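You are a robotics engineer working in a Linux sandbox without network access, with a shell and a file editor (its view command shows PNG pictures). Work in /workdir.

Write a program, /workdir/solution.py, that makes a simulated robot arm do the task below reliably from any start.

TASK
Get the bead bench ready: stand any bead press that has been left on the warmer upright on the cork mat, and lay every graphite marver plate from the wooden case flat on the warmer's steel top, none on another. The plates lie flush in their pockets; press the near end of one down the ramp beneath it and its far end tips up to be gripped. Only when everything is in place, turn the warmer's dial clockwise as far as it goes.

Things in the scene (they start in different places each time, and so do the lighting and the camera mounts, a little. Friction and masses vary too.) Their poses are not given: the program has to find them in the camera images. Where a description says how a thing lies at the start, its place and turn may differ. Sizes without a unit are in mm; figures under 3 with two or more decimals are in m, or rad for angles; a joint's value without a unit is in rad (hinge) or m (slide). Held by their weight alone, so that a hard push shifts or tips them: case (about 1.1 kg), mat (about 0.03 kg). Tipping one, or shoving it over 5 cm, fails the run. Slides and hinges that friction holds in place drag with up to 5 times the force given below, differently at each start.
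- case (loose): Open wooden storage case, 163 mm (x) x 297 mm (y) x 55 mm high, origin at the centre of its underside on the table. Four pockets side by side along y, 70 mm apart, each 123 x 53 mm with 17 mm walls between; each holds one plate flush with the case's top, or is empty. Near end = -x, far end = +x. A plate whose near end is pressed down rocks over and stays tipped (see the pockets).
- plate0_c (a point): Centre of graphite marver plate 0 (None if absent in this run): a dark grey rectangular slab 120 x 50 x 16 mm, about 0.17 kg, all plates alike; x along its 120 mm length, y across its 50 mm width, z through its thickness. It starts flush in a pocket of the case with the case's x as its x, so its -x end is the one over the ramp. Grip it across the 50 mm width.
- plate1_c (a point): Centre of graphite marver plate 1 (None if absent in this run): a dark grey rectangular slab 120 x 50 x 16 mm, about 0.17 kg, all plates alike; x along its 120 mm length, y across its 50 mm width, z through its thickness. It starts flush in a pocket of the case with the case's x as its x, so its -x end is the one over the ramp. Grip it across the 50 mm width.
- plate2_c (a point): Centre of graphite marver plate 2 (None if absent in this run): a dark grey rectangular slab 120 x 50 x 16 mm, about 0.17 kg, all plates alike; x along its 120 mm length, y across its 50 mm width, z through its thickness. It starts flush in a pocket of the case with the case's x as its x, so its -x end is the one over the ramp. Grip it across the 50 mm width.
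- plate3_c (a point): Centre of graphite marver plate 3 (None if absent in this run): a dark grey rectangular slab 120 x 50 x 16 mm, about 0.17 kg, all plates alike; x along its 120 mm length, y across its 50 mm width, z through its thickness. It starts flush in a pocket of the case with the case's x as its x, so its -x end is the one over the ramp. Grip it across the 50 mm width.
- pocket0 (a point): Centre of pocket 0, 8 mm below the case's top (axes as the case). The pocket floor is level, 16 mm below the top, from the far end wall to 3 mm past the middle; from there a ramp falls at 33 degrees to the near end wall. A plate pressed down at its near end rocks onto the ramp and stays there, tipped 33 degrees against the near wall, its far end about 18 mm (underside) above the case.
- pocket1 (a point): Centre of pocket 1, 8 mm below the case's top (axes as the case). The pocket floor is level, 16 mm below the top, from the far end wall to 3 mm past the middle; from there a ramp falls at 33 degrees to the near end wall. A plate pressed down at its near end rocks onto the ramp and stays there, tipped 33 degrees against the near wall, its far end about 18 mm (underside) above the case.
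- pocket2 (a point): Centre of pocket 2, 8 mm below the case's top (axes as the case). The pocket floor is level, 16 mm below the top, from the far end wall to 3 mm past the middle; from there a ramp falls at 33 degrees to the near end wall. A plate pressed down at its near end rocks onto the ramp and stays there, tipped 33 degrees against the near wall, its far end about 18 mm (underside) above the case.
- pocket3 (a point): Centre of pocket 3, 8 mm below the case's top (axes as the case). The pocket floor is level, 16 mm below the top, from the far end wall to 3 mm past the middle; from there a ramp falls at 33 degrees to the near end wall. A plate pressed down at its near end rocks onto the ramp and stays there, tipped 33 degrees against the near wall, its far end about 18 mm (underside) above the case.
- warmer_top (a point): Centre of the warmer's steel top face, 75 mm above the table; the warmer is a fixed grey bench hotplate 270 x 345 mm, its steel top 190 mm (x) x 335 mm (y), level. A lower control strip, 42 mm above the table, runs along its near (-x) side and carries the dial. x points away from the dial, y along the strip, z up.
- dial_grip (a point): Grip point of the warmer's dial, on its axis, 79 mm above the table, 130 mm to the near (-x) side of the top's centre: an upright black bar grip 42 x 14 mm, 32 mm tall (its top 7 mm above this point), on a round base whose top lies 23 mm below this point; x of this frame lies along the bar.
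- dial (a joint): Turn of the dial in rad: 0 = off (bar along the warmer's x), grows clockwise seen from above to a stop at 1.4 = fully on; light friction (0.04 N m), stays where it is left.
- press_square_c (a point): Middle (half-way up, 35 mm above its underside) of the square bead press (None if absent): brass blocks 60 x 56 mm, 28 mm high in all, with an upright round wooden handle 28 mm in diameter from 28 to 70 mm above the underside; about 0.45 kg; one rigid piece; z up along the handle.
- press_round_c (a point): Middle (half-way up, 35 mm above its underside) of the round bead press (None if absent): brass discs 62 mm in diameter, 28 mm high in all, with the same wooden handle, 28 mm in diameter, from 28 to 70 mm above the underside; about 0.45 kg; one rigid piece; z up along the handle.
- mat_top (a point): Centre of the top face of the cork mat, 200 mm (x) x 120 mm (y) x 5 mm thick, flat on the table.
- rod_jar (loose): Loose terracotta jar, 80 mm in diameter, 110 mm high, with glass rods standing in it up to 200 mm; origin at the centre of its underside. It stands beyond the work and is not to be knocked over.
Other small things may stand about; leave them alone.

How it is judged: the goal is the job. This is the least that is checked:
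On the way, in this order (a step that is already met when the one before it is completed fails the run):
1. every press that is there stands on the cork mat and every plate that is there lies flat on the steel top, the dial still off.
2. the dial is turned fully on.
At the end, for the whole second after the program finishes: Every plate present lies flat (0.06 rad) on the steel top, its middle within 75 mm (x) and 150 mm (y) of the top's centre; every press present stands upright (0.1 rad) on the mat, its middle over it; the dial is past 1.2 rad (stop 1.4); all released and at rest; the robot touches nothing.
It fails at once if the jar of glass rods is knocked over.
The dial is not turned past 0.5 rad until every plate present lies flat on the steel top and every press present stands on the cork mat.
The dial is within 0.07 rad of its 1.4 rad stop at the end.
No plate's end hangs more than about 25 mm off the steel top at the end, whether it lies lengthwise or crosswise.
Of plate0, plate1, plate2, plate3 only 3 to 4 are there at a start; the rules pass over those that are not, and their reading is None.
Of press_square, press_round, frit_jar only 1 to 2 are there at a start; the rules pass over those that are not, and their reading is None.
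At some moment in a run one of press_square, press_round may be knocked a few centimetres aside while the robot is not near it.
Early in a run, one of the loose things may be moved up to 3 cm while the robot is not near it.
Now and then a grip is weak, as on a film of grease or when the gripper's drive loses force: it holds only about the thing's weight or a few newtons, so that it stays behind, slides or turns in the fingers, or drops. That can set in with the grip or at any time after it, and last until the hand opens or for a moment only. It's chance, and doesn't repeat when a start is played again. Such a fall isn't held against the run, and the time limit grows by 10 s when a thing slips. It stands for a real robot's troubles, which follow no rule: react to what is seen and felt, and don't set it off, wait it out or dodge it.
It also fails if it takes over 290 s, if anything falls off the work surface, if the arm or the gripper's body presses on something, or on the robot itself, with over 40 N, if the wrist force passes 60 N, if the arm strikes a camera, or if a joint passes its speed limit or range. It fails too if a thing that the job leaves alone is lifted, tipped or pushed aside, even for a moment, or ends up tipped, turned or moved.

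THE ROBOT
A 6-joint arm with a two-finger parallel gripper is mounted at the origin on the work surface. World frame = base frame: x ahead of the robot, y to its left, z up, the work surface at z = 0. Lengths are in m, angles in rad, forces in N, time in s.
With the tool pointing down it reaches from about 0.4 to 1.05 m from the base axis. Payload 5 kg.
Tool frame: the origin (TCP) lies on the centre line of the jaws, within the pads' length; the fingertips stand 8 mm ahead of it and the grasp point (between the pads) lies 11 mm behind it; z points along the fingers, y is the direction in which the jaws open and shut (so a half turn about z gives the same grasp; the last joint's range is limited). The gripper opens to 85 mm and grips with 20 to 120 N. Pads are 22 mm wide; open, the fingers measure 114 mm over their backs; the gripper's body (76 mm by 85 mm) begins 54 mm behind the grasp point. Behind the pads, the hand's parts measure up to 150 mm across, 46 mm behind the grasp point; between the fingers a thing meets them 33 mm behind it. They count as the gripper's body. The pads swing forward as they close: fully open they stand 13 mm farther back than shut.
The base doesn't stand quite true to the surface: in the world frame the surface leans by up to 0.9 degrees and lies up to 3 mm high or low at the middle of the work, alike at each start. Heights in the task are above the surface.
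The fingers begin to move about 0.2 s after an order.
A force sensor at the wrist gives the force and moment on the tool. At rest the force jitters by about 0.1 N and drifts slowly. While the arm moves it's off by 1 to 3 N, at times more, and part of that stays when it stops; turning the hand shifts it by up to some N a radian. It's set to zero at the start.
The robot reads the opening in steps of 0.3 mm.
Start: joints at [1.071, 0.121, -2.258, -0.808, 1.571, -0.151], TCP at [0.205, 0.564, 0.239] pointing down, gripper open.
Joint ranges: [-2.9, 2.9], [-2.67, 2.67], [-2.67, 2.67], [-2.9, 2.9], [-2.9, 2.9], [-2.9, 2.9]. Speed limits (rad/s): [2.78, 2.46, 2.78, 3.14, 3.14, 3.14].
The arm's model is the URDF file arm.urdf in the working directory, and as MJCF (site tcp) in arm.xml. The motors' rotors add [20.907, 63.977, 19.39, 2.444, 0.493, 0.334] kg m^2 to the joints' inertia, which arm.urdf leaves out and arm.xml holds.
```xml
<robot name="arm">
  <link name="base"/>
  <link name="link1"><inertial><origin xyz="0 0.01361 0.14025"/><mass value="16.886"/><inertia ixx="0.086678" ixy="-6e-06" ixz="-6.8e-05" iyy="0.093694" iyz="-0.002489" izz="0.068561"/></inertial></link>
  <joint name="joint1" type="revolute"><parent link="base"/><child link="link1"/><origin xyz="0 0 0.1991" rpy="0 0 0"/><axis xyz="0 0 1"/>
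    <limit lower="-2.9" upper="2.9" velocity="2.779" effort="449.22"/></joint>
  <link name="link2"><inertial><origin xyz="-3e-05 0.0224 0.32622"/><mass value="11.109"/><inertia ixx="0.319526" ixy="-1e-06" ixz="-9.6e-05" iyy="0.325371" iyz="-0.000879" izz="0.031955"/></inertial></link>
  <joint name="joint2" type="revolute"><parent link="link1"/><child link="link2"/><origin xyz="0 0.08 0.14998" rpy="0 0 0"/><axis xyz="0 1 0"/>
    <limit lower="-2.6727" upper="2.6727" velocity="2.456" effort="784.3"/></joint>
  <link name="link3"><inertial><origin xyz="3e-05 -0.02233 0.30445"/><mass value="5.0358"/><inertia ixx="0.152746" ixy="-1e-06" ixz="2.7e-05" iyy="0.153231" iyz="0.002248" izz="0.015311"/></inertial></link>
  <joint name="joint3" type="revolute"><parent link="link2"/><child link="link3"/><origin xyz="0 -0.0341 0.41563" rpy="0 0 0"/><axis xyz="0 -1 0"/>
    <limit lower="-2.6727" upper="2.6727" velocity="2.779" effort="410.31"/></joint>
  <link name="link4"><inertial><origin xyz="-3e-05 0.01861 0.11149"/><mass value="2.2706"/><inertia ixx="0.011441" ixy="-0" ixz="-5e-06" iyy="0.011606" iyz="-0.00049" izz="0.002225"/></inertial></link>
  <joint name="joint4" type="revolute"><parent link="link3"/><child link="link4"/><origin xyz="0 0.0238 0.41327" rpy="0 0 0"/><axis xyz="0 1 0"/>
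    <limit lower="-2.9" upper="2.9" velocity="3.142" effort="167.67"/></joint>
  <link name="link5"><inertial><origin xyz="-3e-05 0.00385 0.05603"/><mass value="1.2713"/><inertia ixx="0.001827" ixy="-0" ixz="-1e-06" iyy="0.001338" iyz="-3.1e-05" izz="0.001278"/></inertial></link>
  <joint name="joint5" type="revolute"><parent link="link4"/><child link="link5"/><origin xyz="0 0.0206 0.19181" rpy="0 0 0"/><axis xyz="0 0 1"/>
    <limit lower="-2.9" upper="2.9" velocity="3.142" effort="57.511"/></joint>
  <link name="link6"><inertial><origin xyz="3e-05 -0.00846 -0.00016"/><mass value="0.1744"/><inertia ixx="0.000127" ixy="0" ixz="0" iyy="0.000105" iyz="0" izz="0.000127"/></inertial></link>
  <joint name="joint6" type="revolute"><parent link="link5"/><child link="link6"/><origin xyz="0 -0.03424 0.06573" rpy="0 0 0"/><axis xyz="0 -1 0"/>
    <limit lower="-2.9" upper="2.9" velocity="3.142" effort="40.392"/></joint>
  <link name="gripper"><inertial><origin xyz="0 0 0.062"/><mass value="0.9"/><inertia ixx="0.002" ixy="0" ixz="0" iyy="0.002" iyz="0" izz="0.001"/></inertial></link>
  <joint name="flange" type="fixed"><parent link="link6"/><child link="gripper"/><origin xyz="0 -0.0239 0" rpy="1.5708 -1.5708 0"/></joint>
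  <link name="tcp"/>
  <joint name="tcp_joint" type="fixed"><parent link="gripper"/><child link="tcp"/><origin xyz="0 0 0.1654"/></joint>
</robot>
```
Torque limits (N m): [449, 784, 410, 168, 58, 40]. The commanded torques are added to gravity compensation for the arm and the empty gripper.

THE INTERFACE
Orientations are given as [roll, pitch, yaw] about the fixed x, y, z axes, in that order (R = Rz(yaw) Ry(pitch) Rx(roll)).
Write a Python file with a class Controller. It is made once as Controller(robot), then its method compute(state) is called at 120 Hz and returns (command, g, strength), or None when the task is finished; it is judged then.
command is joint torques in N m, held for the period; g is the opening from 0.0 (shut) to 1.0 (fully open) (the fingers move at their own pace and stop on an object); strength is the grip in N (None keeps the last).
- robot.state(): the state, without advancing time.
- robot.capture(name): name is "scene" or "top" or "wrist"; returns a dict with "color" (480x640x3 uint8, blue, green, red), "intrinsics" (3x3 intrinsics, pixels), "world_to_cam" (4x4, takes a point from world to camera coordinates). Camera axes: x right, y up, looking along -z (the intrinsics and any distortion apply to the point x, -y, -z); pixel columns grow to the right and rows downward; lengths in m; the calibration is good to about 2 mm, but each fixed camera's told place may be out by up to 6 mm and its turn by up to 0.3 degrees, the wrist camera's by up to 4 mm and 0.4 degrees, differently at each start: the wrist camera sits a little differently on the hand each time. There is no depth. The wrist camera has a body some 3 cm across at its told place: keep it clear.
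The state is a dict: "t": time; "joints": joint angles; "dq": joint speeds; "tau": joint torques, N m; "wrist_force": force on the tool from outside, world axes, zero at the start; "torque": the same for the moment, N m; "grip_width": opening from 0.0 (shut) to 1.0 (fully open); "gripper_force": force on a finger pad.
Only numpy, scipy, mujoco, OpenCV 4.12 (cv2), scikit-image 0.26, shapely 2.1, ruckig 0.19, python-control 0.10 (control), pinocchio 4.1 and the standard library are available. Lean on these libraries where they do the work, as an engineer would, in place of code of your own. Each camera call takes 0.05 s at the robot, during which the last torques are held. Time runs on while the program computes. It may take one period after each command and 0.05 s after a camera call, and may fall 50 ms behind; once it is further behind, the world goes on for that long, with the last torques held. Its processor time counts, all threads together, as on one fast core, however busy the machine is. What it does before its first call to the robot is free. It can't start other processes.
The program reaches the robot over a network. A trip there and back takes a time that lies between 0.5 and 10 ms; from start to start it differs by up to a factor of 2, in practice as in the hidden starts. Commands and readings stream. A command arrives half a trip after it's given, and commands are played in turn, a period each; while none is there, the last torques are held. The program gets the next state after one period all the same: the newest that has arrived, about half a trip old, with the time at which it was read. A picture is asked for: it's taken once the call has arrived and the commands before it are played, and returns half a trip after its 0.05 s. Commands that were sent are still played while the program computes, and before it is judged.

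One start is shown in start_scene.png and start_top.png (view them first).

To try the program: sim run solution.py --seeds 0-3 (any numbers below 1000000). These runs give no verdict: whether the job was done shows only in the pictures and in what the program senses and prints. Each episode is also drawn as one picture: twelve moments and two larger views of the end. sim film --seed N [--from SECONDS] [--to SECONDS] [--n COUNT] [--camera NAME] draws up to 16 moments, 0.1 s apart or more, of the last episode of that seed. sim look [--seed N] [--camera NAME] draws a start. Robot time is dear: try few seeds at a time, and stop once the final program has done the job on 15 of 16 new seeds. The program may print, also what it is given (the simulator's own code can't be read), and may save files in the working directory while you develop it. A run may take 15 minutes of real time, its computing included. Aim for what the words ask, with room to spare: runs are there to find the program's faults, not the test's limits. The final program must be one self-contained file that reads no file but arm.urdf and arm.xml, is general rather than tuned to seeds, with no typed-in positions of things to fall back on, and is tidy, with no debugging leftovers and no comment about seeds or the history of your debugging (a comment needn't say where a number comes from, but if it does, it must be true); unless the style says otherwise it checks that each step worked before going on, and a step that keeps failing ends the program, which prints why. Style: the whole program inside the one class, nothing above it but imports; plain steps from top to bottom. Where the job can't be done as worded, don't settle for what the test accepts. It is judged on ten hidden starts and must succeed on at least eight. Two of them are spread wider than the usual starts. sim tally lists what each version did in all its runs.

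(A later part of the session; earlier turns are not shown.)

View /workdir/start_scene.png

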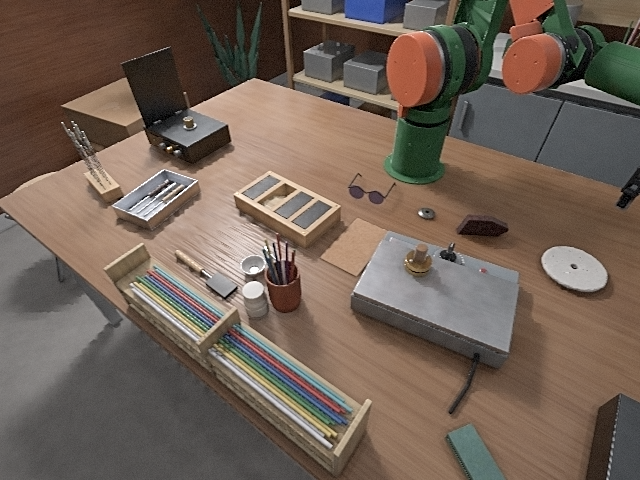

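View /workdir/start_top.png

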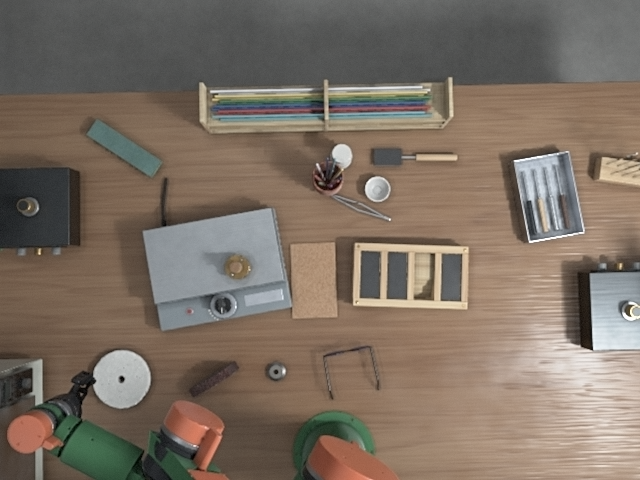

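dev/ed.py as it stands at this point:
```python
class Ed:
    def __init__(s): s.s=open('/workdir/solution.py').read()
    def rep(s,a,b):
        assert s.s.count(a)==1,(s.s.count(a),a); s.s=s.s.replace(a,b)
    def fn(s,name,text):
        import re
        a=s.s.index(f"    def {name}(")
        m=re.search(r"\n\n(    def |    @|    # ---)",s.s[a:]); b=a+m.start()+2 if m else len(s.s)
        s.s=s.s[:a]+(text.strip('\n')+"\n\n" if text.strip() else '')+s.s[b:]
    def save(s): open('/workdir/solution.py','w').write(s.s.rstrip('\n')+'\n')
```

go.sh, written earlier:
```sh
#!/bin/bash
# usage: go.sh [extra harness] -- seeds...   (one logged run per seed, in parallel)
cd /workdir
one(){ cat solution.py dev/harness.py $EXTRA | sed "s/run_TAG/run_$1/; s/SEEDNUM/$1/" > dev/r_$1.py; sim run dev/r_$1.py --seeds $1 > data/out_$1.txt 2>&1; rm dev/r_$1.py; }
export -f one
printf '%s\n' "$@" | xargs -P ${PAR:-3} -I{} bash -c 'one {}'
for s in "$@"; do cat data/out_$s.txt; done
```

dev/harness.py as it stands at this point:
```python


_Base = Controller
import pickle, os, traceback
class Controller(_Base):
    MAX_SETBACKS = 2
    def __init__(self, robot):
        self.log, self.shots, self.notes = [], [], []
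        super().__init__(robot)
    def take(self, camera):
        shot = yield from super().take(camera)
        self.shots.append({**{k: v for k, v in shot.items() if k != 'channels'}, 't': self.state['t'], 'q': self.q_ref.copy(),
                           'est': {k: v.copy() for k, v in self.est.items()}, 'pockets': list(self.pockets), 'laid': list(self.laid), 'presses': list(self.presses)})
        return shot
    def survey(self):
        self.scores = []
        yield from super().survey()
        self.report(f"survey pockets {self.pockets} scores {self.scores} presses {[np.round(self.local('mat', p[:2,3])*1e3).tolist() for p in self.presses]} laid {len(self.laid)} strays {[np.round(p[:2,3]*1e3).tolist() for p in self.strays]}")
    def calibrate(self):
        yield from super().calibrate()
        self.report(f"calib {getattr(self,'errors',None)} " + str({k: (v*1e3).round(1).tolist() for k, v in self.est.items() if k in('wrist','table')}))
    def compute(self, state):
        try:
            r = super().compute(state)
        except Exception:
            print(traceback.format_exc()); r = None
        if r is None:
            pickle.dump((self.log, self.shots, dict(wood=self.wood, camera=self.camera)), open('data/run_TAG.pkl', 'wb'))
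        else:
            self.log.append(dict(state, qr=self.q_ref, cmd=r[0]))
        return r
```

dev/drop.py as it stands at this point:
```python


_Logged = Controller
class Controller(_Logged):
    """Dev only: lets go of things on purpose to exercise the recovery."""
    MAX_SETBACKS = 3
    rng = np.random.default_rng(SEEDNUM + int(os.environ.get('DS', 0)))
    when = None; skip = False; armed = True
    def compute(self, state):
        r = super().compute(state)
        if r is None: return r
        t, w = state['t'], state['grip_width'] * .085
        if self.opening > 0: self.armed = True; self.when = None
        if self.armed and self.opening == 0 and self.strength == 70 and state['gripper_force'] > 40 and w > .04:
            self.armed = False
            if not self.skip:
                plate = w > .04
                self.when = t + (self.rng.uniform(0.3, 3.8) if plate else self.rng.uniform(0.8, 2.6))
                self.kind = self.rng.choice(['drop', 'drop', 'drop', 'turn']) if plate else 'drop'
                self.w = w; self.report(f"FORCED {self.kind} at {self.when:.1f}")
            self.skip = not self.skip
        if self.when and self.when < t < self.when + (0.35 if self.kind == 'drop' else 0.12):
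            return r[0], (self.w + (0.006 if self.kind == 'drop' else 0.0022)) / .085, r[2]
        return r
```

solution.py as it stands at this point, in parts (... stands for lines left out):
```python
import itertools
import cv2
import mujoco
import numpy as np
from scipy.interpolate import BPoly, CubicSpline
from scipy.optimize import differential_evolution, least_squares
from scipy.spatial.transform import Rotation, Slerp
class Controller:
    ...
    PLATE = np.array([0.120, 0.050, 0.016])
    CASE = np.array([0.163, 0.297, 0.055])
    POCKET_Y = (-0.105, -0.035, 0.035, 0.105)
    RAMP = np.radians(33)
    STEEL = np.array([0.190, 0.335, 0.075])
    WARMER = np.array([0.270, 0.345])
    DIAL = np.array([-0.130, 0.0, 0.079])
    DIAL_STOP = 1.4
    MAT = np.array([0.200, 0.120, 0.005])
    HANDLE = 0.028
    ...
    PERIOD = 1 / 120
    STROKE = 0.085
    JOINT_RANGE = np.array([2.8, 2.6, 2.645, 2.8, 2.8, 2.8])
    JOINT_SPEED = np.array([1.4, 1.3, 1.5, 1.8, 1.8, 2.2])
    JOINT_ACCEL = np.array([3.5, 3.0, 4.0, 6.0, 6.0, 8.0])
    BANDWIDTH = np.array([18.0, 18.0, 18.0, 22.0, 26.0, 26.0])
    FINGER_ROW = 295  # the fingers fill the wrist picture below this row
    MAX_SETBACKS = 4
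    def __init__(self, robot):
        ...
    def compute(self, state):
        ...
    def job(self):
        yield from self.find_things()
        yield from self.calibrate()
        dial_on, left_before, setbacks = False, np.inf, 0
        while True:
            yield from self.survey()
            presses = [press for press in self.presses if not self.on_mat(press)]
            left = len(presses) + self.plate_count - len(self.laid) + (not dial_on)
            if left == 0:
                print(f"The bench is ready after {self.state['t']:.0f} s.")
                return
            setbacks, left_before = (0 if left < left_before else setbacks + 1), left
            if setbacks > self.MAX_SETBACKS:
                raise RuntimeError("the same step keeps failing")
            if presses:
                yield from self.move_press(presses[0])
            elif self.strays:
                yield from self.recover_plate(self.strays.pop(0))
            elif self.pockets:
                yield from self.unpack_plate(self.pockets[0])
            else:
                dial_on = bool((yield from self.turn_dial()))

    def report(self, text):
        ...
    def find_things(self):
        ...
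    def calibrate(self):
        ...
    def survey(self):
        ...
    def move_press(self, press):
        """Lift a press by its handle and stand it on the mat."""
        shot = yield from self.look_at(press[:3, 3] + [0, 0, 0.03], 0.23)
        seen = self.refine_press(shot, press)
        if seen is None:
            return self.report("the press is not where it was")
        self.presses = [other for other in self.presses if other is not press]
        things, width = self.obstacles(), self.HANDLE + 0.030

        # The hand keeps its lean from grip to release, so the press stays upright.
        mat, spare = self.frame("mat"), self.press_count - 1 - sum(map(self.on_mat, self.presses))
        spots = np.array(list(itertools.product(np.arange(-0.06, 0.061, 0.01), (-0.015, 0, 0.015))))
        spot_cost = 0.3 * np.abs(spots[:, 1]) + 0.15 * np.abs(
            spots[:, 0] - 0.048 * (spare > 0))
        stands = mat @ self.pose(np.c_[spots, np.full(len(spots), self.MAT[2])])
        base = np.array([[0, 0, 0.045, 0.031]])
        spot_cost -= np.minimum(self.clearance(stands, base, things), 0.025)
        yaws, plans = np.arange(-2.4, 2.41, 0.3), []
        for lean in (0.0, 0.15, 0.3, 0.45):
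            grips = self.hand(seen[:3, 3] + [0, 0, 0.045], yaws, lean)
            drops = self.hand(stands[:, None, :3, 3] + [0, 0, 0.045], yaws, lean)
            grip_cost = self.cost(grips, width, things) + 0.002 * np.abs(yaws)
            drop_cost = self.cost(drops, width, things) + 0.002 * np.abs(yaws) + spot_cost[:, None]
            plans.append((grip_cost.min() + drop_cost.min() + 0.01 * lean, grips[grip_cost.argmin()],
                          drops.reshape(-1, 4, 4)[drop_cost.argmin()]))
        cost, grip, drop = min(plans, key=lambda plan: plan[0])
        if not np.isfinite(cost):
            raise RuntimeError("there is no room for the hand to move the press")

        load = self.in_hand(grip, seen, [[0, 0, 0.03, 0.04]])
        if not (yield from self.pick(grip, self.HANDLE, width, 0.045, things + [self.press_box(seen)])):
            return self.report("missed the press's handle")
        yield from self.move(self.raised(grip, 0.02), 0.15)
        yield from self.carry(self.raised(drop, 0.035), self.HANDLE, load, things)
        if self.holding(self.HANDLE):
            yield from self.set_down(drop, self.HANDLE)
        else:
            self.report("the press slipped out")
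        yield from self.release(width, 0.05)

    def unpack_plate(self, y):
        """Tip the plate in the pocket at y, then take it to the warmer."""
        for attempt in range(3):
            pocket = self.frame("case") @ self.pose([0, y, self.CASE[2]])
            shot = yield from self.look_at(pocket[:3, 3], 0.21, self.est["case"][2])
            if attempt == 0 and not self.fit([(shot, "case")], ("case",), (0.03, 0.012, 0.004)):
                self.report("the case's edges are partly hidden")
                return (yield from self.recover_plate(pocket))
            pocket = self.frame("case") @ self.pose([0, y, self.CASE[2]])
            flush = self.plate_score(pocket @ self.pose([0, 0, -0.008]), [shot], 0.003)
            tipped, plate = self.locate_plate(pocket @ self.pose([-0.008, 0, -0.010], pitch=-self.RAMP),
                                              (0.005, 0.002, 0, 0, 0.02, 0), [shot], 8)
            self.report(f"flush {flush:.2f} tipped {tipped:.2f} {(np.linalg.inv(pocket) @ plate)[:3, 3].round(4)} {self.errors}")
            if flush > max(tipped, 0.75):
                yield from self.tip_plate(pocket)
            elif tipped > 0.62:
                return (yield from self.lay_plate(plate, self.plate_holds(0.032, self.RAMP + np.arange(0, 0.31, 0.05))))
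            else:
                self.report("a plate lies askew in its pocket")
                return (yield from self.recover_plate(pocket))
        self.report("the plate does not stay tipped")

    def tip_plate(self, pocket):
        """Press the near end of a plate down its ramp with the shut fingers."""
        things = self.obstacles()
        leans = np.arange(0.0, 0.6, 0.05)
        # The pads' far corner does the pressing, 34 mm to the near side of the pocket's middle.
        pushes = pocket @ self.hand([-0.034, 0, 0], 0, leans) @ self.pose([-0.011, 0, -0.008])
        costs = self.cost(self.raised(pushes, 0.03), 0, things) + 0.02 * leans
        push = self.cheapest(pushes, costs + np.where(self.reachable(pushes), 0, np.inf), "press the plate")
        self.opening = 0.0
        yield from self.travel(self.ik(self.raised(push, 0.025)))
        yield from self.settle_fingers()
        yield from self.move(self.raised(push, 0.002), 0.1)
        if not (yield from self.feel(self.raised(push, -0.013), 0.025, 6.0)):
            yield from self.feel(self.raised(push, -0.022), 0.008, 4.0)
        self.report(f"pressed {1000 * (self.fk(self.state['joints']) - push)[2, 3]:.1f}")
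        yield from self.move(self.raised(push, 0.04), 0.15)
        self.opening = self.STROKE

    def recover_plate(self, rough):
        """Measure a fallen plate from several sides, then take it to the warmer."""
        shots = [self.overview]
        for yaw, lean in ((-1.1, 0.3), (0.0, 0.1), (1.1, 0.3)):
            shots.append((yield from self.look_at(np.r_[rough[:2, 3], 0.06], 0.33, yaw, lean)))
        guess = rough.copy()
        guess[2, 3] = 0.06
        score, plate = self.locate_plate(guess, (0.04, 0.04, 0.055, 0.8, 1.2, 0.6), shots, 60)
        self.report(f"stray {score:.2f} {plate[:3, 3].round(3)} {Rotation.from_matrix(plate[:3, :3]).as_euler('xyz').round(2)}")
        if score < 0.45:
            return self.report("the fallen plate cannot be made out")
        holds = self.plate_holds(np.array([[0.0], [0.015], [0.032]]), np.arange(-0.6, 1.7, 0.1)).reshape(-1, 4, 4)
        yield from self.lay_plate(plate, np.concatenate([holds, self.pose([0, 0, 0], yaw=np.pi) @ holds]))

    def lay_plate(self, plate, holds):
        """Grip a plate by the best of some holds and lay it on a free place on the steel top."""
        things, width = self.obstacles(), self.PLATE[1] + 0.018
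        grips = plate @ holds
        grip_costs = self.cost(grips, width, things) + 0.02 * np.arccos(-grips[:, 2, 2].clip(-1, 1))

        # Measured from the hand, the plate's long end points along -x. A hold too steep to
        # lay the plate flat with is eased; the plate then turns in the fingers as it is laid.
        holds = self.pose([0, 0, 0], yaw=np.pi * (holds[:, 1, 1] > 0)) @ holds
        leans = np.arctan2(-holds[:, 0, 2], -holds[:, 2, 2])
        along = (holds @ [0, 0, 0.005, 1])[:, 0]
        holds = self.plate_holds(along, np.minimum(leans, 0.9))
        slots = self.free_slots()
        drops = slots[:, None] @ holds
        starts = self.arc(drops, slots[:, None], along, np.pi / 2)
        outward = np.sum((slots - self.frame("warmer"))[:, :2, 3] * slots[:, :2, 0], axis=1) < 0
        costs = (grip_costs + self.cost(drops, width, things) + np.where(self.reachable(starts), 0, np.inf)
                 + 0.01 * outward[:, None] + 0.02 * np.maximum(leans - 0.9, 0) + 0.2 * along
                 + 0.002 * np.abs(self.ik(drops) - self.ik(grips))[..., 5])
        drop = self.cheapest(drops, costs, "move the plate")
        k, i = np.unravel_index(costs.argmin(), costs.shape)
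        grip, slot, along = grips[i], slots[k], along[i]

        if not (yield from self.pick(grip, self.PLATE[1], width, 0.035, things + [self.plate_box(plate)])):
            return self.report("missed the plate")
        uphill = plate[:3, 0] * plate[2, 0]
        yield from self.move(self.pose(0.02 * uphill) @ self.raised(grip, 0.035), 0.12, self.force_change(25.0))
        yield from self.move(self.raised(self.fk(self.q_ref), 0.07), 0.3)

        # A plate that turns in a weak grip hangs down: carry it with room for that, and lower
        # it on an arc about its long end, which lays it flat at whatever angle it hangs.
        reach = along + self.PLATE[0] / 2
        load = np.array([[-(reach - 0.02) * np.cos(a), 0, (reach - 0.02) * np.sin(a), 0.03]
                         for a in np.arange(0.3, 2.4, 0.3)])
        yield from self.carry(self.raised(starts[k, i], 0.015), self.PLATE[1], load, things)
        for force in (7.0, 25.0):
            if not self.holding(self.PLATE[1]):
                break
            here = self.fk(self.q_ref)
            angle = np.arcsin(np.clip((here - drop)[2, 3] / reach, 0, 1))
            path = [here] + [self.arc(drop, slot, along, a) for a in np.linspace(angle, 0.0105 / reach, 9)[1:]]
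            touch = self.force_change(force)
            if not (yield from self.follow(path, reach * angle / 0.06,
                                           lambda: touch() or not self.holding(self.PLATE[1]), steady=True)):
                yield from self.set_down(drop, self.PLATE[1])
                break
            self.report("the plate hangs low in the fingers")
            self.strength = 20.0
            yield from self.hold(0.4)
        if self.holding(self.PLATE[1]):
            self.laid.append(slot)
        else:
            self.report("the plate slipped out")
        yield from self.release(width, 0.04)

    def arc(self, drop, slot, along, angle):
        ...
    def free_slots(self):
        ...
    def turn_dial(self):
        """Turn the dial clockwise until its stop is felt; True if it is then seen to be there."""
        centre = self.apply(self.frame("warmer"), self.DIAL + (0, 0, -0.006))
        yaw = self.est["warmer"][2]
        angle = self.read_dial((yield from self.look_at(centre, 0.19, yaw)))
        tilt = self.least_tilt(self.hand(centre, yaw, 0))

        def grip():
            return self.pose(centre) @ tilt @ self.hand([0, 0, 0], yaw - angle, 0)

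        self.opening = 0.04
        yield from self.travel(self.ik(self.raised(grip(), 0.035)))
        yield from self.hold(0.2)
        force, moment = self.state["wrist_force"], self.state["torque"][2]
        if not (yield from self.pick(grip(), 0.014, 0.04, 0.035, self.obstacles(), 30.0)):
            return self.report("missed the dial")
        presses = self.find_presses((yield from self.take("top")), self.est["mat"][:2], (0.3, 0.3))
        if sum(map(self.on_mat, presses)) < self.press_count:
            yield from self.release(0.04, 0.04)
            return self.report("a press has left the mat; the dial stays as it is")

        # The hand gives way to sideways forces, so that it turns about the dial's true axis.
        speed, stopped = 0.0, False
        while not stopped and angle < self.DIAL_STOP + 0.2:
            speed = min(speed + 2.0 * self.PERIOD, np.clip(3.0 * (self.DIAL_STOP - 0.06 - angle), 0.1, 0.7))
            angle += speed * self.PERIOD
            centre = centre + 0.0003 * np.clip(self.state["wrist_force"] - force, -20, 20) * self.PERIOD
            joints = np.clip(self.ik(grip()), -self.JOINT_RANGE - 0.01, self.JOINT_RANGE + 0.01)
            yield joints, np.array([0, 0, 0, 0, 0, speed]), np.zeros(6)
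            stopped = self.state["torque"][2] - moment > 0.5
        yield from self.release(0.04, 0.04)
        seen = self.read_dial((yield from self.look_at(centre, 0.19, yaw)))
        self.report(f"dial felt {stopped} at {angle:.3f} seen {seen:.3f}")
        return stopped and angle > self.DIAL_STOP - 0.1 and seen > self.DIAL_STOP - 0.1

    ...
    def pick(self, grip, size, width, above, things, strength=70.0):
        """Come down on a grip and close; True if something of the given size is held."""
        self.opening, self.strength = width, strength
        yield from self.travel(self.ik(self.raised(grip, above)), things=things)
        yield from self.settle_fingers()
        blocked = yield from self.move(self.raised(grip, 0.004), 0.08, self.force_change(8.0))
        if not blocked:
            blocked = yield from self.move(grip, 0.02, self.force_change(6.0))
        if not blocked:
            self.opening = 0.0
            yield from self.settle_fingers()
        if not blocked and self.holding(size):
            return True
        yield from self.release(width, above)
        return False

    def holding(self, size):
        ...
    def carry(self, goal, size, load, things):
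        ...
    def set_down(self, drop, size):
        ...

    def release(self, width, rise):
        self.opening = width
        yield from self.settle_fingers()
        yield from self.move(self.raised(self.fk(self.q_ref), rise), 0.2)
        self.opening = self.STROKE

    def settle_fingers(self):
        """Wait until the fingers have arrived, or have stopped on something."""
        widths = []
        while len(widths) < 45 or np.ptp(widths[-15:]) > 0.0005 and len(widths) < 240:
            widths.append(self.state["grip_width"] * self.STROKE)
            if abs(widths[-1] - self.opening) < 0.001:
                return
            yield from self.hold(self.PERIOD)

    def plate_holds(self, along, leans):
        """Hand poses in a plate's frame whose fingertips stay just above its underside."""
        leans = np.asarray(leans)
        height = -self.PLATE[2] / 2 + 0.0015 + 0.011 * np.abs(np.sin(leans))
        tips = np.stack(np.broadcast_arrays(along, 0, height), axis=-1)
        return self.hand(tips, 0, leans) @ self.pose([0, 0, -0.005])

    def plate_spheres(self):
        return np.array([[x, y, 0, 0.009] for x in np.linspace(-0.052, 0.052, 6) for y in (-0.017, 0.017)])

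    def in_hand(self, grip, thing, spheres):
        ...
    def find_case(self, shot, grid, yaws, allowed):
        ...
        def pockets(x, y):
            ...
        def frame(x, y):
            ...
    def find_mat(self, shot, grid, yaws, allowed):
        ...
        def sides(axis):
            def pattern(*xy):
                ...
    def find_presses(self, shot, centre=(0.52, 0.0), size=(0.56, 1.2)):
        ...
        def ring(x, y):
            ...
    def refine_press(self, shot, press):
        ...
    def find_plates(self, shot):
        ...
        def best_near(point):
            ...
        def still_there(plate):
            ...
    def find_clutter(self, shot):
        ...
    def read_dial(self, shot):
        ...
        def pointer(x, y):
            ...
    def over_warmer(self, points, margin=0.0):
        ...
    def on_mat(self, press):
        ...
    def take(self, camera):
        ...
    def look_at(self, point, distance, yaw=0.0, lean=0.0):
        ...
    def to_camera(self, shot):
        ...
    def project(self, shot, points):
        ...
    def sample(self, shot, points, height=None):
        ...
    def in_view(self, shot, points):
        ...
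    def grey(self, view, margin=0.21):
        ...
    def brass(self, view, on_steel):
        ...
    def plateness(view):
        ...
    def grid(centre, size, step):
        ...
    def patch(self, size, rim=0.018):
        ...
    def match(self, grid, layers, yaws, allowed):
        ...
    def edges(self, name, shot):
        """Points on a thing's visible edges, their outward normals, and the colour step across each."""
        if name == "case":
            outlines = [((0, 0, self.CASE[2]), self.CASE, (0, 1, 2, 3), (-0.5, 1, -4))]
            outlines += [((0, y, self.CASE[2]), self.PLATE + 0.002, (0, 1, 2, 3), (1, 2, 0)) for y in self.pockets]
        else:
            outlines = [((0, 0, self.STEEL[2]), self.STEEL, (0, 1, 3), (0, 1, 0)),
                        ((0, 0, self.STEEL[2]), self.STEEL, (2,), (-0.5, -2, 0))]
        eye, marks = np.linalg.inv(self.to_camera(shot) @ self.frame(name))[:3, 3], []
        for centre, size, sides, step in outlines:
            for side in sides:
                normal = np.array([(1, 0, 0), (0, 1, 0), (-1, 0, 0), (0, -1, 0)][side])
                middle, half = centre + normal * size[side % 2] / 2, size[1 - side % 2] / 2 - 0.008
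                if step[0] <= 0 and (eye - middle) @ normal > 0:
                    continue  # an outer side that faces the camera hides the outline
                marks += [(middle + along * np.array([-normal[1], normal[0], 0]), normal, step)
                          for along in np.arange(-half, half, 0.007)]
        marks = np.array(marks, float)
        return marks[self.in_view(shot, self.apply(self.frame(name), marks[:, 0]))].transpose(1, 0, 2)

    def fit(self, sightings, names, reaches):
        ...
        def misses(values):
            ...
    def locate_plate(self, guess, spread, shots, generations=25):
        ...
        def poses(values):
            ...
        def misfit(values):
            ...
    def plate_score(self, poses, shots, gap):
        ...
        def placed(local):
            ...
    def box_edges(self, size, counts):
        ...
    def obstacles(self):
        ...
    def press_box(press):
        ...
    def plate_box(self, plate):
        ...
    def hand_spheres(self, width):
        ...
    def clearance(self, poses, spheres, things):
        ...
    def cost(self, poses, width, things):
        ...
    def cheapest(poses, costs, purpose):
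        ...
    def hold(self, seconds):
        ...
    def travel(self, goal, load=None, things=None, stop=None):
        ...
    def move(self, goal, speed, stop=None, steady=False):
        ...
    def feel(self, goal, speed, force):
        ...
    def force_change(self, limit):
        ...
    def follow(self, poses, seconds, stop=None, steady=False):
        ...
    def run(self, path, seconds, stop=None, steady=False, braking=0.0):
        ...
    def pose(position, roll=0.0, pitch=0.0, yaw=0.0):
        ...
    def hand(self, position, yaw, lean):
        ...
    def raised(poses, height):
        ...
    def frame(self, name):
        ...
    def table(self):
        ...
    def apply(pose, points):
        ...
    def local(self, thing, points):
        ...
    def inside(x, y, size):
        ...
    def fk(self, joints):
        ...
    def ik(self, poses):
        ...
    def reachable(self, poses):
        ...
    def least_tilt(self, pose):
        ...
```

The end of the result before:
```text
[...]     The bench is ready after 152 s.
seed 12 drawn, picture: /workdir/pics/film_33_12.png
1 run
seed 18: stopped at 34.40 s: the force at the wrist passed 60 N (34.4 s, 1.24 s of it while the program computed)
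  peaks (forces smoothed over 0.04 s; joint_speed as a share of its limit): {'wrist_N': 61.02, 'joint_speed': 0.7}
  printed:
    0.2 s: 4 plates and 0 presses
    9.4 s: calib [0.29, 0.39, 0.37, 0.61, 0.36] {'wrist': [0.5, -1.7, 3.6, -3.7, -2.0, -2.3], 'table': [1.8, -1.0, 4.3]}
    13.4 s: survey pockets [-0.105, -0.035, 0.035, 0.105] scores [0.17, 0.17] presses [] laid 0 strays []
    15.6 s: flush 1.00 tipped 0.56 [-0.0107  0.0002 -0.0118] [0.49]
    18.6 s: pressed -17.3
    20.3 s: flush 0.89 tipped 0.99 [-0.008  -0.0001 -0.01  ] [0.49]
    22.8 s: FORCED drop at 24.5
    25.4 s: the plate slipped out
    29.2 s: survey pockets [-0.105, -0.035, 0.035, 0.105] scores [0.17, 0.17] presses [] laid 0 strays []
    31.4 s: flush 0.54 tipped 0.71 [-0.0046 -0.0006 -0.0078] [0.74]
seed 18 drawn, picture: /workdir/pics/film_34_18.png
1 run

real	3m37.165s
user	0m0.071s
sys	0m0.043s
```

```bash
cd /workdir; sim film --seed 18 --from 24.4 --to 34.4 --n 8; sim film --seed 18 --from 31.3 --to 34.4 --n 8 --camera wrist; ls data/run_18.pkl
```

```text
picture: /workdir/pics/part_0_18.png
picture: /workdir/pics/part_1_18.png
ls: cannot access 'data/run_18.pkl': No such file or directory
```

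View /workdir/pics/part_0_18.png

View /workdir/pics/part_1_18.png

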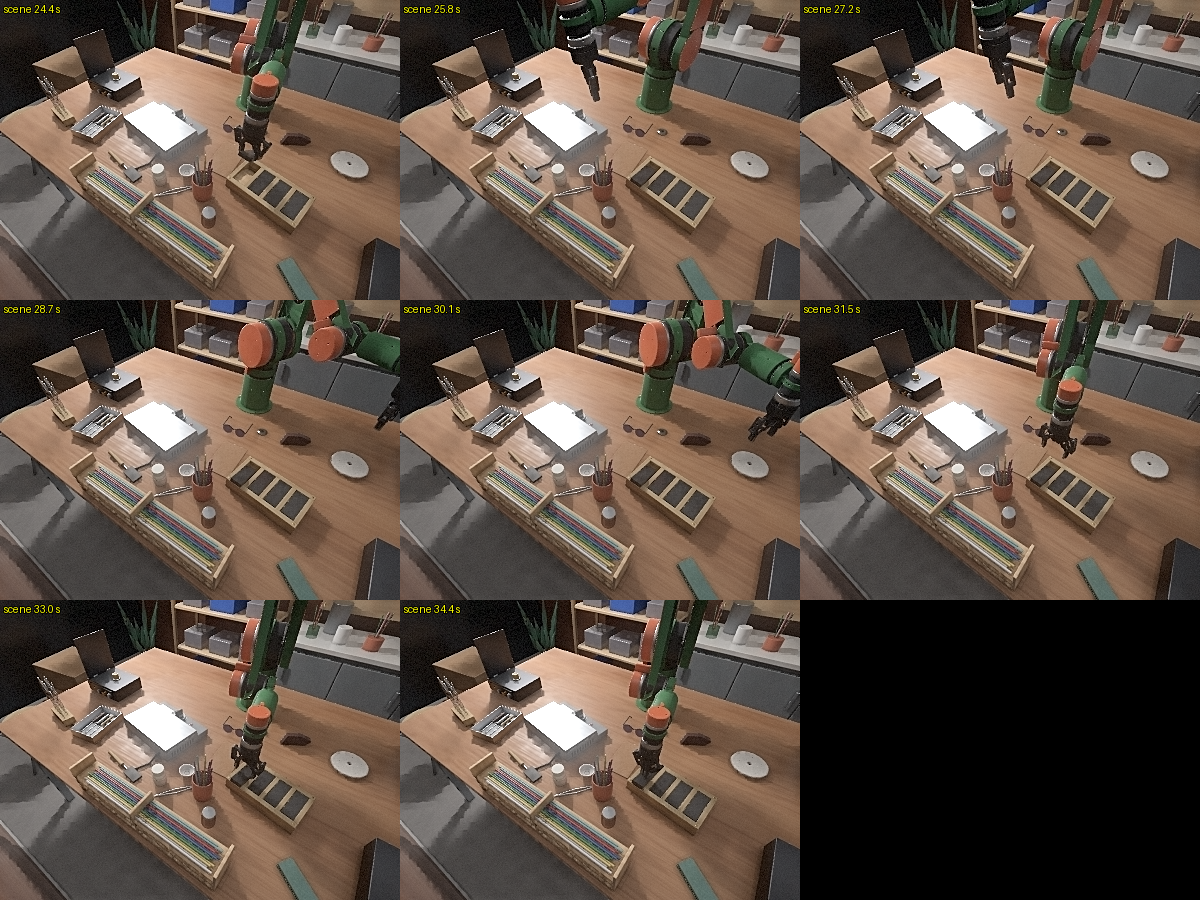

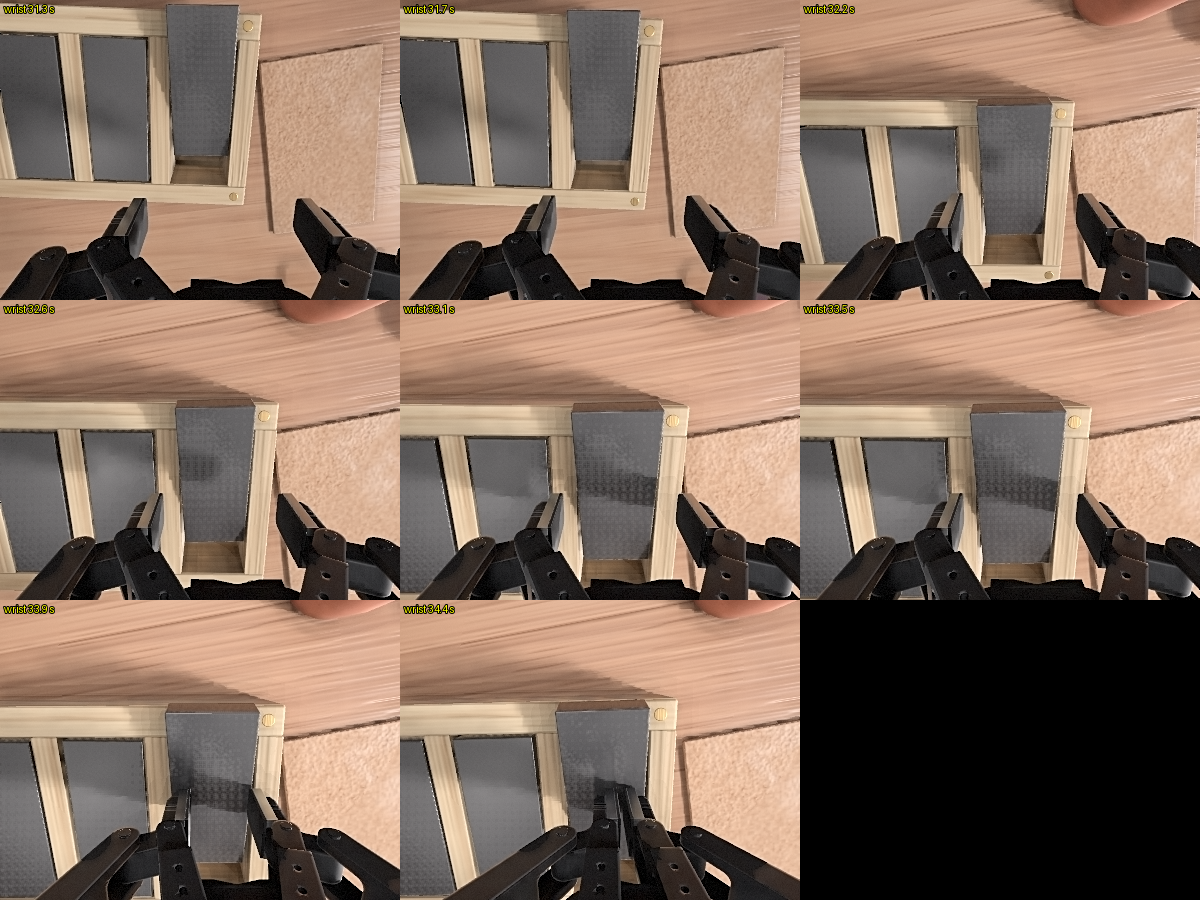

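```bash
cd /workdir; cat > /tmp/e.py <<'E'
import sys; sys.path.insert(0,'dev')
from ed import Ed
e=Ed()
e.fn('pick','''
    def pick(self, grip, size, width, things, strength=70.0):
        """Come down on a grip and close; True if something of the given size is held."""
        self.opening, self.strength = width, strength
        yield from self.travel(self.ik(self.raised(grip, 0.035)), things=things)
        yield from self.settle_fingers()
        blocked = ((yield from self.feel(self.raised(grip, 0.004), 0.025, 5.0))
                   or (yield from self.feel(grip, 0.01, 5.0)))
        if not blocked:
            self.opening = size - 0.011
            yield from self.settle_fingers()
            if self.holding(size):
                return True
        yield from self.release(width, 0.035)
        return False
''')
e.rep("self.pick(grip, self.HANDLE, width, 0.045, ","self.pick(grip, self.HANDLE, width, ")
e.rep("self.pick(grip, self.PLATE[1], width, 0.035, ","self.pick(grip, self.PLATE[1], width, ")
e.rep("self.pick(grip(), 0.014, 0.04, 0.035, ","self.pick(grip(), 0.014, 0.04, ")
e.fn('settle_fingers','''
    def settle_fingers(self):
        """Wait until the fingers have arrived or stopped. The pads swing forward as they close,
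        so the hand backs off if they begin to press on something."""
        widths, force = [], self.state["wrist_force"]
        while len(widths) < 45 or (np.ptp(widths[-15:]) > 0.0005 and len(widths) < 240):
            widths.append(self.state["grip_width"] * self.STROKE)
            if abs(widths[-1] - self.opening) < 0.001:
                return
            pose = self.fk(self.q_ref)
            if (force - self.state["wrist_force"]) @ pose[:3, 2] > 15:
                self.q_ref = self.ik(pose @ self.pose([0, 0, -0.02 * self.PERIOD]))
            yield from self.hold(self.PERIOD)
''')
e.fn('plate_holds','''
    def plate_holds(self, along, lean, spare=0.0015):
        """Hand poses in a plate's frame whose fingertips stay by spare above its underside."""
        height = -self.PLATE[2] / 2 + spare + 0.011 * np.abs(np.sin(lean))
        tips = np.stack(np.broadcast_arrays(along, 0, height), axis=-1)
        return self.hand(tips, 0, lean) @ self.pose([0, 0, -0.005])
''')
e.fn('unpack_plate','''
    def unpack_plate(self, y):
        """Tip the plate in the pocket at y, then take it to the warmer."""
        def pocket():
            return self.frame("case") @ self.pose([0, y, self.CASE[2]])

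        shot = yield from self.look_at(pocket()[:3, 3], 0.21, self.est["case"][2])
        before = self.est["case"]
        if not self.fit([(shot, "case")], ("case",), (0.015, 0.008, 0.004)):
            self.est["case"] = before
        for _ in range(3):
            flush = self.plate_score(pocket() @ self.pose([0, 0, -0.008]), [shot], 0.003)
            tipped, plate = self.locate_plate(pocket() @ self.pose([-0.008, 0, -0.010], pitch=-self.RAMP),
                                              (0.004, 0.002, 0, 0, 0.02, 0), [shot], 8)
            self.report(f"flush {flush:.2f} tipped {tipped:.2f} {(np.linalg.inv(pocket()) @ plate)[:3, 3].round(4)} {self.errors}")
            if tipped > 0.82:
                holds = [(0.032, self.RAMP + lean, 0.0015) for lean in np.arange(0, 0.31, 0.05)]
                if (yield from self.lay_plate(plate, np.array(holds))):
                    return
                raise RuntimeError("there is no room for the hand to grip the tipped plate")
            if flush < 0.9:
                self.report("a plate lies askew in its pocket")
                if (yield from self.recover_plate(pocket())):
                    return
            yield from self.tip_plate(pocket())
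            shot = yield from self.look_at(pocket()[:3, 3], 0.21, self.est["case"][2])
        self.report("the plate does not stay tipped")
''')
e.fn('recover_plate','''
    def recover_plate(self, rough):
        """Measure a fallen plate from several sides and take it to the warmer; False if it cannot be."""
        shots = [self.overview]
        for yaw, lean in ((-1.1, 0.3), (0.0, 0.1), (1.1, 0.3)):
            shots.append((yield from self.look_at(np.r_[rough[:2, 3], 0.06], 0.33, yaw, lean)))
        guess = rough.copy()
        guess[2, 3] = 0.06
        score, plate = self.locate_plate(guess, (0.04, 0.04, 0.055, 0.8, 1.2, 0.6), shots, 60)
        self.report(f"stray {score:.2f} {plate[:3, 3].round(3)} {Rotation.from_matrix(plate[:3, :3]).as_euler('xyz').round(2)}")
        if score < 0.55:
            self.report("the fallen plate cannot be made out")
            return False
        holds = itertools.product((0.0, 0.015, 0.032, 0.045), np.arange(-0.6, 1.7, 0.1), (0.003, 0.007))
        return (yield from self.lay_plate(plate, np.array(list(holds))))
''')
a=e.s.index("    def lay_plate("); b=e.s.index("        if not (yield from self.pick(grip, self.PLATE[1]")
e.s=e.s[:a]+'''    def lay_plate(self, plate, holds):
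        """Take a plate to a free place on the steel top by the best of some holds, each given as
        for plate_holds and tried from both ends. False if there is no room for any of them."""
        things, width = self.obstacles(), self.PLATE[1] + 0.018
        along, leans, spare = holds.T
        ends = np.array([plate, plate @ self.pose([0, 0, 0], yaw=np.pi)])
        grips = ends[:, None] @ self.plate_holds(along, leans, spare)
        grip_costs = self.cost(grips, width, things) + 0.02 * np.arccos(-grips[..., 2, 2].clip(-1, 1))
        grips = grips[grip_costs.argmin(axis=0), np.arange(len(holds))]

        # A hold too steep to lay the plate with is eased: the plate turns in the fingers instead.
        slots = self.free_slots()
        drops = slots[:, None] @ self.plate_holds(along, np.minimum(leans, 0.9), spare)
        starts = self.arc(drops, slots[:, None], along, np.pi / 2)
        outward = np.sum((slots - self.frame("warmer"))[:, :2, 3] * slots[:, :2, 0], axis=1) < 0
        costs = (grip_costs.min(axis=0) + self.cost(drops, width, things) + np.where(self.reachable(starts), 0, np.inf)
                 + 0.01 * outward[:, None] + 0.03 * np.maximum(leans - 0.9, 0) + 0.1 * along + spare
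                 + 0.002 * np.abs(self.ik(drops) - self.ik(grips))[..., 5])
        if not np.isfinite(costs.min()):
            self.report("there is no room for the hand to move the plate")
            return False
        k, i = np.unravel_index(costs.argmin(), costs.shape)
        grip, drop, slot, along = grips[i], drops[k, i], slots[k], along[i]
        self.report(f"hold {holds[i].round(3)} slot {k}/{len(slots)} cost {costs.min():.3f}")

'''+e.s[b:]
e.rep('''            return self.report("missed the plate")''','''            self.report("missed the plate")
            return True''')
e.rep('''            self.report("the plate slipped out")
        yield from self.release(width, 0.04)
''','''            self.report("the plate slipped out")
        yield from self.release(width, 0.04)
        return True
''')
e.rep('''            outlines += [((0, y, self.CASE[2]), self.PLATE + 0.002, (0, 1, 2, 3), (1, 2, 0)) for y in self.pockets]
''','''            sides = (0, 1, 2, 3) if len(self.pockets) > 2 else (1, 3)  # a tipped plate's ends would mislead
            outlines += [((0, y, self.CASE[2]), self.PLATE + 0.002, sides, (1, 2, 0)) for y in self.pockets]
''')
e.save()
s=open('dev/harness.py').read()
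s=s.replace("        return shot\n","        if not hasattr(self, 'f'): self.f = open('data/shots_run_TAG.pkl', 'wb')\n        pickle.dump((self.shots.pop(), self.log, {k: getattr(self, k) for k in ('wood', 'camera') if hasattr(self, k)}), self.f); self.f.flush(); self.log = []\n        return shot\n")
s=s.replace("            pickle.dump((self.log, self.shots, dict(wood=self.wood, camera=self.camera)), open('data/run_TAG.pkl', 'wb'))","            pass")
open('dev/harness.py','w').write(s)
E
python /tmp/e.py
cat > dev/merge.py <<'E'
import pickle,sys,os
for t in sys.argv[1:]:
    f=open(f'data/shots_run_{t}.pkl','rb'); L=[];S=[]
    try:
        while 1: s,l,x=pickle.load(f); L+=l; S.append(s)
    except EOFError: pass
    pickle.dump((L,S,x),open(f'data/run_{t}.pkl','wb')); os.remove(f'data/shots_run_{t}.pkl')
E
sed -i 's#rm dev/r_$1.py; }#rm dev/r_$1.py; python dev/merge.py $1; }#' dev/go.sh
sed -i "s/self.opening > 0:/self.opening > w + .004:/; s/self.opening == 0 and/self.opening < w and/; s/uniform(0.3, 3.8)/uniform(2.2, 4.0)/; s/else 0.12)/else 0.09)/" dev/drop.py
time EXTRA=dev/drop.py dev/go.sh 18 9 14
```

```text
seed 18: ran (149.72 s, 5.91 s of it while the program computed)
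  peaks (forces smoothed over 0.04 s; joint_speed as a share of its limit): {'wrist_N': 24.33, 'joint_speed': 0.7}
  printed:
    0.2 s: 4 plates and 0 presses
    9.6 s: calib [0.28, 0.38, 0.38, 0.61, 0.39] {'wrist': [0.6, -1.8, 3.6, -3.7, -1.8, -2.0], 'table': [1.7, -1.1, 4.2]}
    13.7 s: survey pockets [-0.105, -0.035, 0.035, 0.105] scores [0.17, 0.17] presses [] laid 0 strays []
    15.8 s: flush 1.00 tipped 0.56 [-0.0108  0.0002 -0.0118] [0.48]
    18.8 s: pressed -17.2
    20.5 s: flush 0.89 tipped 0.98 [-0.0082 -0.0004 -0.0101] [0.48]
    20.5 s: hold [0.032 0.576 0.002] slot 4/8 cost -0.062
    23.7 s: FORCED drop at 26.6
    27.4 s: the plate slipped out
    32.3 s: survey pockets [-0.035, 0.035, 0.105] scores [0.17, 0.17, 0.44, 37] presses [] laid 0 strays [[490.0, -270.0]]
    39.5 s: stray 0.75 [ 0.491 -0.27   0.091] [-0.15 -0.03  1.39]
    39.5 s: hold [ 0.015 -0.     0.003] slot 0/8 cost -0.062
    50.9 s: the plate hangs low in the fingers
    51.5 s: the plate hangs low in the fingers
    56.5 s: survey pockets [-0.035, 0.035, 0.105] scores [0.17, 0.17, 0.48, 17] presses [] laid 1 strays []
    58.6 s: flush 1.00 tipped 0.55 [-0.0077 -0.0001 -0.0098] [0.5]
    61.6 s: pressed -17.5
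    63.2 s: flush 0.87 tipped 1.00 [-0.0072  0.0014 -0.0095] [0.5]
    63.2 s: hold [0.032 0.576 0.002] slot 1/6 cost -0.059
    66.4 s: FORCED drop at 69.1
    70.0 s: the plate slipped out
    73.9 s: survey pockets [0.035, 0.105] scores [0.17, 0.17, 0.48, 17, 0.48, 34] presses [] laid 1 strays [[760.0, -201.0]]
    80.6 s: stray 0.68 [ 0.766 -0.201  0.017] [-0.02  0.03  0.35]
    80.6 s: hold [0.045 0.3   0.003] slot 1/6 cost -0.041
    97.6 s: the plate hangs low in the fingers
    98.6 s: set down 10.7
    102.5 s: survey pockets [0.035, 0.105] scores [0.17, 0.17, 0.47, 14, 0.49, 6] presses [] laid 2 strays []
    104.5 s: flush 0.92 tipped 0.56 [-0.0054 -0.0013 -0.0083] [0.5]
    107.1 s: pressed -15.6
    108.7 s: flush 0.90 tipped 0.99 [-0.0096 -0.0003 -0.0111] [0.5]
    108.7 s: hold [0.032 0.576 0.002] slot 0/4 cost -0.050
    111.8 s: FORCED turn at 114.2
    114.8 s: the plate slipped out
    118.9 s: survey pockets [0.105] scores [0.17, 0.17, 0.47, 17, 0.49, 6, 0.86, 33] presses [] laid 2 strays [[646.0, -84.0]]
    125.5 s: stray 0.80 [ 0.648 -0.085  0.014] [-0.33  0.03 -0.03]
    125.5 s: there is no room for the hand to move the plate
    128.7 s: survey pockets [0.105] scores [0.17, 0.17, 0.47, 14, 0.49, 6, 0.86, 33] presses [] laid 2 strays [[646.0, -84.0]]
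    135.2 s: stray 0.80 [ 0.648 -0.085  0.013] [-0.3   0.03 -0.03]
    135.2 s: there is no room for the hand to move the plate
    138.4 s: survey pockets [0.105] scores [0.17, 0.17, 0.47, 14, 0.49, 6, 0.86, 33] presses [] laid 2 strays [[646.0, -84.0]]
    144.9 s: stray 0.81 [ 0.648 -0.085  0.013] [-0.28  0.03 -0.03]
    144.9 s: there is no room for the hand to move the plate
    148.1 s: survey pockets [0.105] scores [0.17, 0.17, 0.47, 17, 0.49, 6, 0.87, 33] presses [] laid 2 strays [[646.0, -84.0]]
    Stopped at 148 s: the same step keeps failing
seed 18 drawn, picture: /workdir/pics/film_36_18.png
1 run
seed 9: ran (141.57 s, 5.8 s of it while the program computed)
  peaks (forces smoothed over 0.04 s; joint_speed as a share of its limit): {'wrist_N': 19.69, 'joint_speed': 0.7}
  printed:
    0.2 s: 4 plates and 1 presses
    9.1 s: calib [0.48, 0.54, 0.63, 0.67, 0.31] {'wrist': [1.7, 0.5, 2.3, 0.3, -2.0, 0.1], 'table': [4.4, -1.6, 8.5]}
    13.2 s: survey pockets [-0.105, -0.035, 0.035, 0.105] scores [0.92, 0.15] presses [[-64.0, -285.0]] laid 0 strays []
    17.4 s: blobs [3254.0] [array([-0.0022, -0.0019])]
    25.1 s: set down 0.1
    28.9 s: survey pockets [-0.105, -0.035, 0.035, 0.105] scores [0.97, 0.15] presses [[2.0, -2.0]] laid 0 strays []
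    31.2 s: flush 1.00 tipped 0.59 [-0.0065  0.0001 -0.009 ] [0.48]
    34.2 s: pressed -17.5
    35.8 s: flush 0.84 tipped 0.89 [-0.0071  0.0014 -0.0094] [0.48]
    35.8 s: hold [0.032 0.576 0.002] slot 4/8 cost -0.062
    39.0 s: FORCED turn at 42.8
    43.1 s: the plate hangs low in the fingers
    43.5 s: the plate slipped out
    48.5 s: survey pockets [-0.035, 0.035, 0.105] scores [0.95, 0.15, 0.6, 25] presses [[-32.0, -43.0]] laid 0 strays [[487.0, -288.0]]
    51.9 s: blobs [3318.0] [array([-0.0024,  0.0029])]
    60.8 s: set down 0.4
    64.3 s: survey pockets [-0.035, 0.035, 0.105] scores [0.98, 0.15, 0.6, 25] presses [[2.0, 1.0]] laid 0 strays [[487.0, -288.0]]
    71.6 s: stray 0.64 [ 0.487 -0.291  0.091] [ 0.16 -0.02 -1.34]
    71.6 s: hold [0.    0.1   0.003] slot 4/8 cost -0.063
    82.3 s: the plate hangs low in the fingers
    82.8 s: the plate hangs low in the fingers
    88.1 s: survey pockets [-0.035, 0.035, 0.105] scores [0.98, 0.15, 0.64, 2] presses [[2.0, 1.0]] laid 1 strays []
    90.2 s: flush 1.00 tipped 0.56 [-0.0082  0.0006 -0.0101] [0.54]
    93.2 s: pressed -17.3
    94.8 s: flush 0.88 tipped 0.88 [-0.008   0.0004 -0.01  ] [0.54]
    94.8 s: hold [0.032 0.576 0.002] slot 3/6 cost -0.059
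    98.0 s: FORCED drop at 101.3
    102.2 s: the plate slipped out
    106.3 s: survey pockets [0.035, 0.105] scores [0.98, 0.15, 0.54, 2, 0.53, 39] presses [[2.0, 1.0]] laid 1 strays [[547.0, -288.0]]
    113.6 s: stray 0.54 [ 0.548 -0.29   0.092] [ 0.14  0.05 -1.5 ]
    113.6 s: the fallen plate cannot be made out
    117.5 s: survey pockets [0.035, 0.105] scores [0.98, 0.15, 0.54, 2, 0.53, 39] presses [[2.0, 1.0]] laid 1 strays [[547.0, -288.0]]
    124.7 s: stray 0.53 [ 0.548 -0.289  0.088] [-0.42  0.04 -1.45]
    124.7 s: the fallen plate cannot be made out
    128.7 s: survey pockets [0.035, 0.105] scores [0.98, 0.15, 0.54, 2, 0.54, 39] presses [[2.0, 1.0]] laid 1 strays [[547.0, -288.0]]
    135.8 s: stray 0.53 [ 0.548 -0.29   0.092] [ 0.15  0.05 -1.5 ]
    135.8 s: the fallen plate cannot be made out
    139.9 s: survey pockets [0.035, 0.105] scores [0.98, 0.15, 0.54, 2, 0.53, 39] presses [[2.0, 1.0]] laid 1 strays [[547.0, -288.0]]
    Stopped at 140 s: the same step keeps failing
seed 9 drawn, picture: /workdir/pics/film_37_9.png
1 run
seed 14: ran (140.74 s, 5.29 s of it while the program computed)
  peaks (forces smoothed over 0.04 s; joint_speed as a share of its limit): {'wrist_N': 23.56, 'joint_speed': 0.7}
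  printed:
    0.2 s: 3 plates and 1 presses
    12.0 s: calib [0.32, 0.39, 0.69, 0.78, 0.32] {'wrist': [1.8, -0.2, 0.9, -3.1, 2.8, 0.7], 'table': [3.6, -3.8, 6.2]}
    14.2 s: survey pockets [-0.035, 0.035, 0.105] scores [0.94, 0.15] presses [[-82.0, 301.0]] laid 0 strays []
    16.2 s: blobs [3722.0] [array([0.001 , 0.0009])]
    23.6 s: set down -0.1
    27.5 s: survey pockets [-0.035, 0.035, 0.105] scores [0.96, 0.15] presses [[17.0, -47.0]] laid 0 strays []
    30.7 s: blobs [3765.5] [array([-0.0036, -0.0008])]
    37.6 s: set down 0.3
    41.4 s: survey pockets [-0.035, 0.035, 0.105] scores [0.96, 0.15] presses [[2.0, -2.0]] laid 0 strays []
    45.7 s: flush 1.00 tipped 0.53 [-0.0068  0.0004 -0.0092] [0.51]
    48.6 s: pressed -18.4
    50.2 s: flush 0.94 tipped 0.89 [-0.0077 -0.0003 -0.0098] [0.51]
    50.2 s: hold [0.032 0.576 0.002] slot 3/8 cost -0.063
    53.3 s: FORCED drop at 57.0
    57.6 s: the plate hangs low in the fingers
    58.0 s: the plate slipped out
    60.5 s: survey pockets [0.035, 0.105] scores [0.95, 0.15, 0.52, 34] presses [[2.0, -2.0]] laid 0 strays [[538.0, 258.0]]
    65.9 s: stray 0.64 [0.537 0.259 0.09 ] [ 0.18  0.   -1.37]
    65.9 s: hold [ 0.    -0.1    0.003] slot 0/8 cost -0.061
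    76.7 s: the plate hangs low in the fingers
    77.4 s: the plate hangs low in the fingers
    81.5 s: survey pockets [0.035, 0.105] scores [0.95, 0.15, 0.57, 1] presses [[2.0, -2.0]] laid 1 strays []
    85.6 s: flush 0.93 tipped 0.58 [-0.0047 -0.     -0.0078] [0.51]
    88.5 s: pressed -16.6
    90.0 s: flush 0.92 tipped 0.92 [-0.0096  0.0001 -0.011 ] [0.51]
    90.0 s: hold [0.032 0.576 0.002] slot 5/6 cost -0.063
    93.2 s: FORCED drop at 96.7
    97.3 s: the plate hangs low in the fingers
    97.7 s: the plate slipped out
    100.0 s: survey pockets [0.105] scores [0.96, 0.15, 0.57, 1, 0.48, 33] presses [[2.0, -2.0]] laid 1 strays [[460.0, 267.0]]
    105.4 s: stray 0.65 [0.462 0.265 0.09 ] [ 0.09  0.03 -1.56]
    105.4 s: hold [ 0.045 -0.     0.003] slot 1/6 cost -0.060
    111.8 s: the plate slipped out
    114.5 s: survey pockets [0.105] scores [0.96, 0.15, 0.57, 1, 0.49, 30] presses [[2.0, -2.0]] laid 1 strays [[466.0, 267.0]]
    119.8 s: stray 0.51 [0.472 0.28  0.097] [ 0.05 -0.41 -1.55]
    119.8 s: the fallen plate cannot be made out
    122.2 s: survey pockets [0.105] scores [0.96, 0.15, 0.57, 1, 0.49, 30] presses [[2.0, -2.0]] laid 1 strays [[466.0, 267.0]]
    127.5 s: stray 0.67 [0.467 0.265 0.089] [ 0.05  0.05 -1.66]
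    127.5 s: hold [0.015 0.1   0.003] slot 1/6 cost -0.064
    131.8 s: FORCED drop at 135.5
    136.2 s: the plate hangs low in the fingers
    136.6 s: the plate slipped out
    139.1 s: survey pockets [0.105] scores [0.96, 0.15, 0.5, 1, 0.53, 4] presses [[2.0, -2.0]] laid 1 strays [[559.0, 321.0]]
    Stopped at 139 s: the same step keeps failing
seed 14 drawn, picture: /workdir/pics/film_35_14.png
1 run

real	3m49.376s
user	0m3.336s
sys	0m0.397s
```

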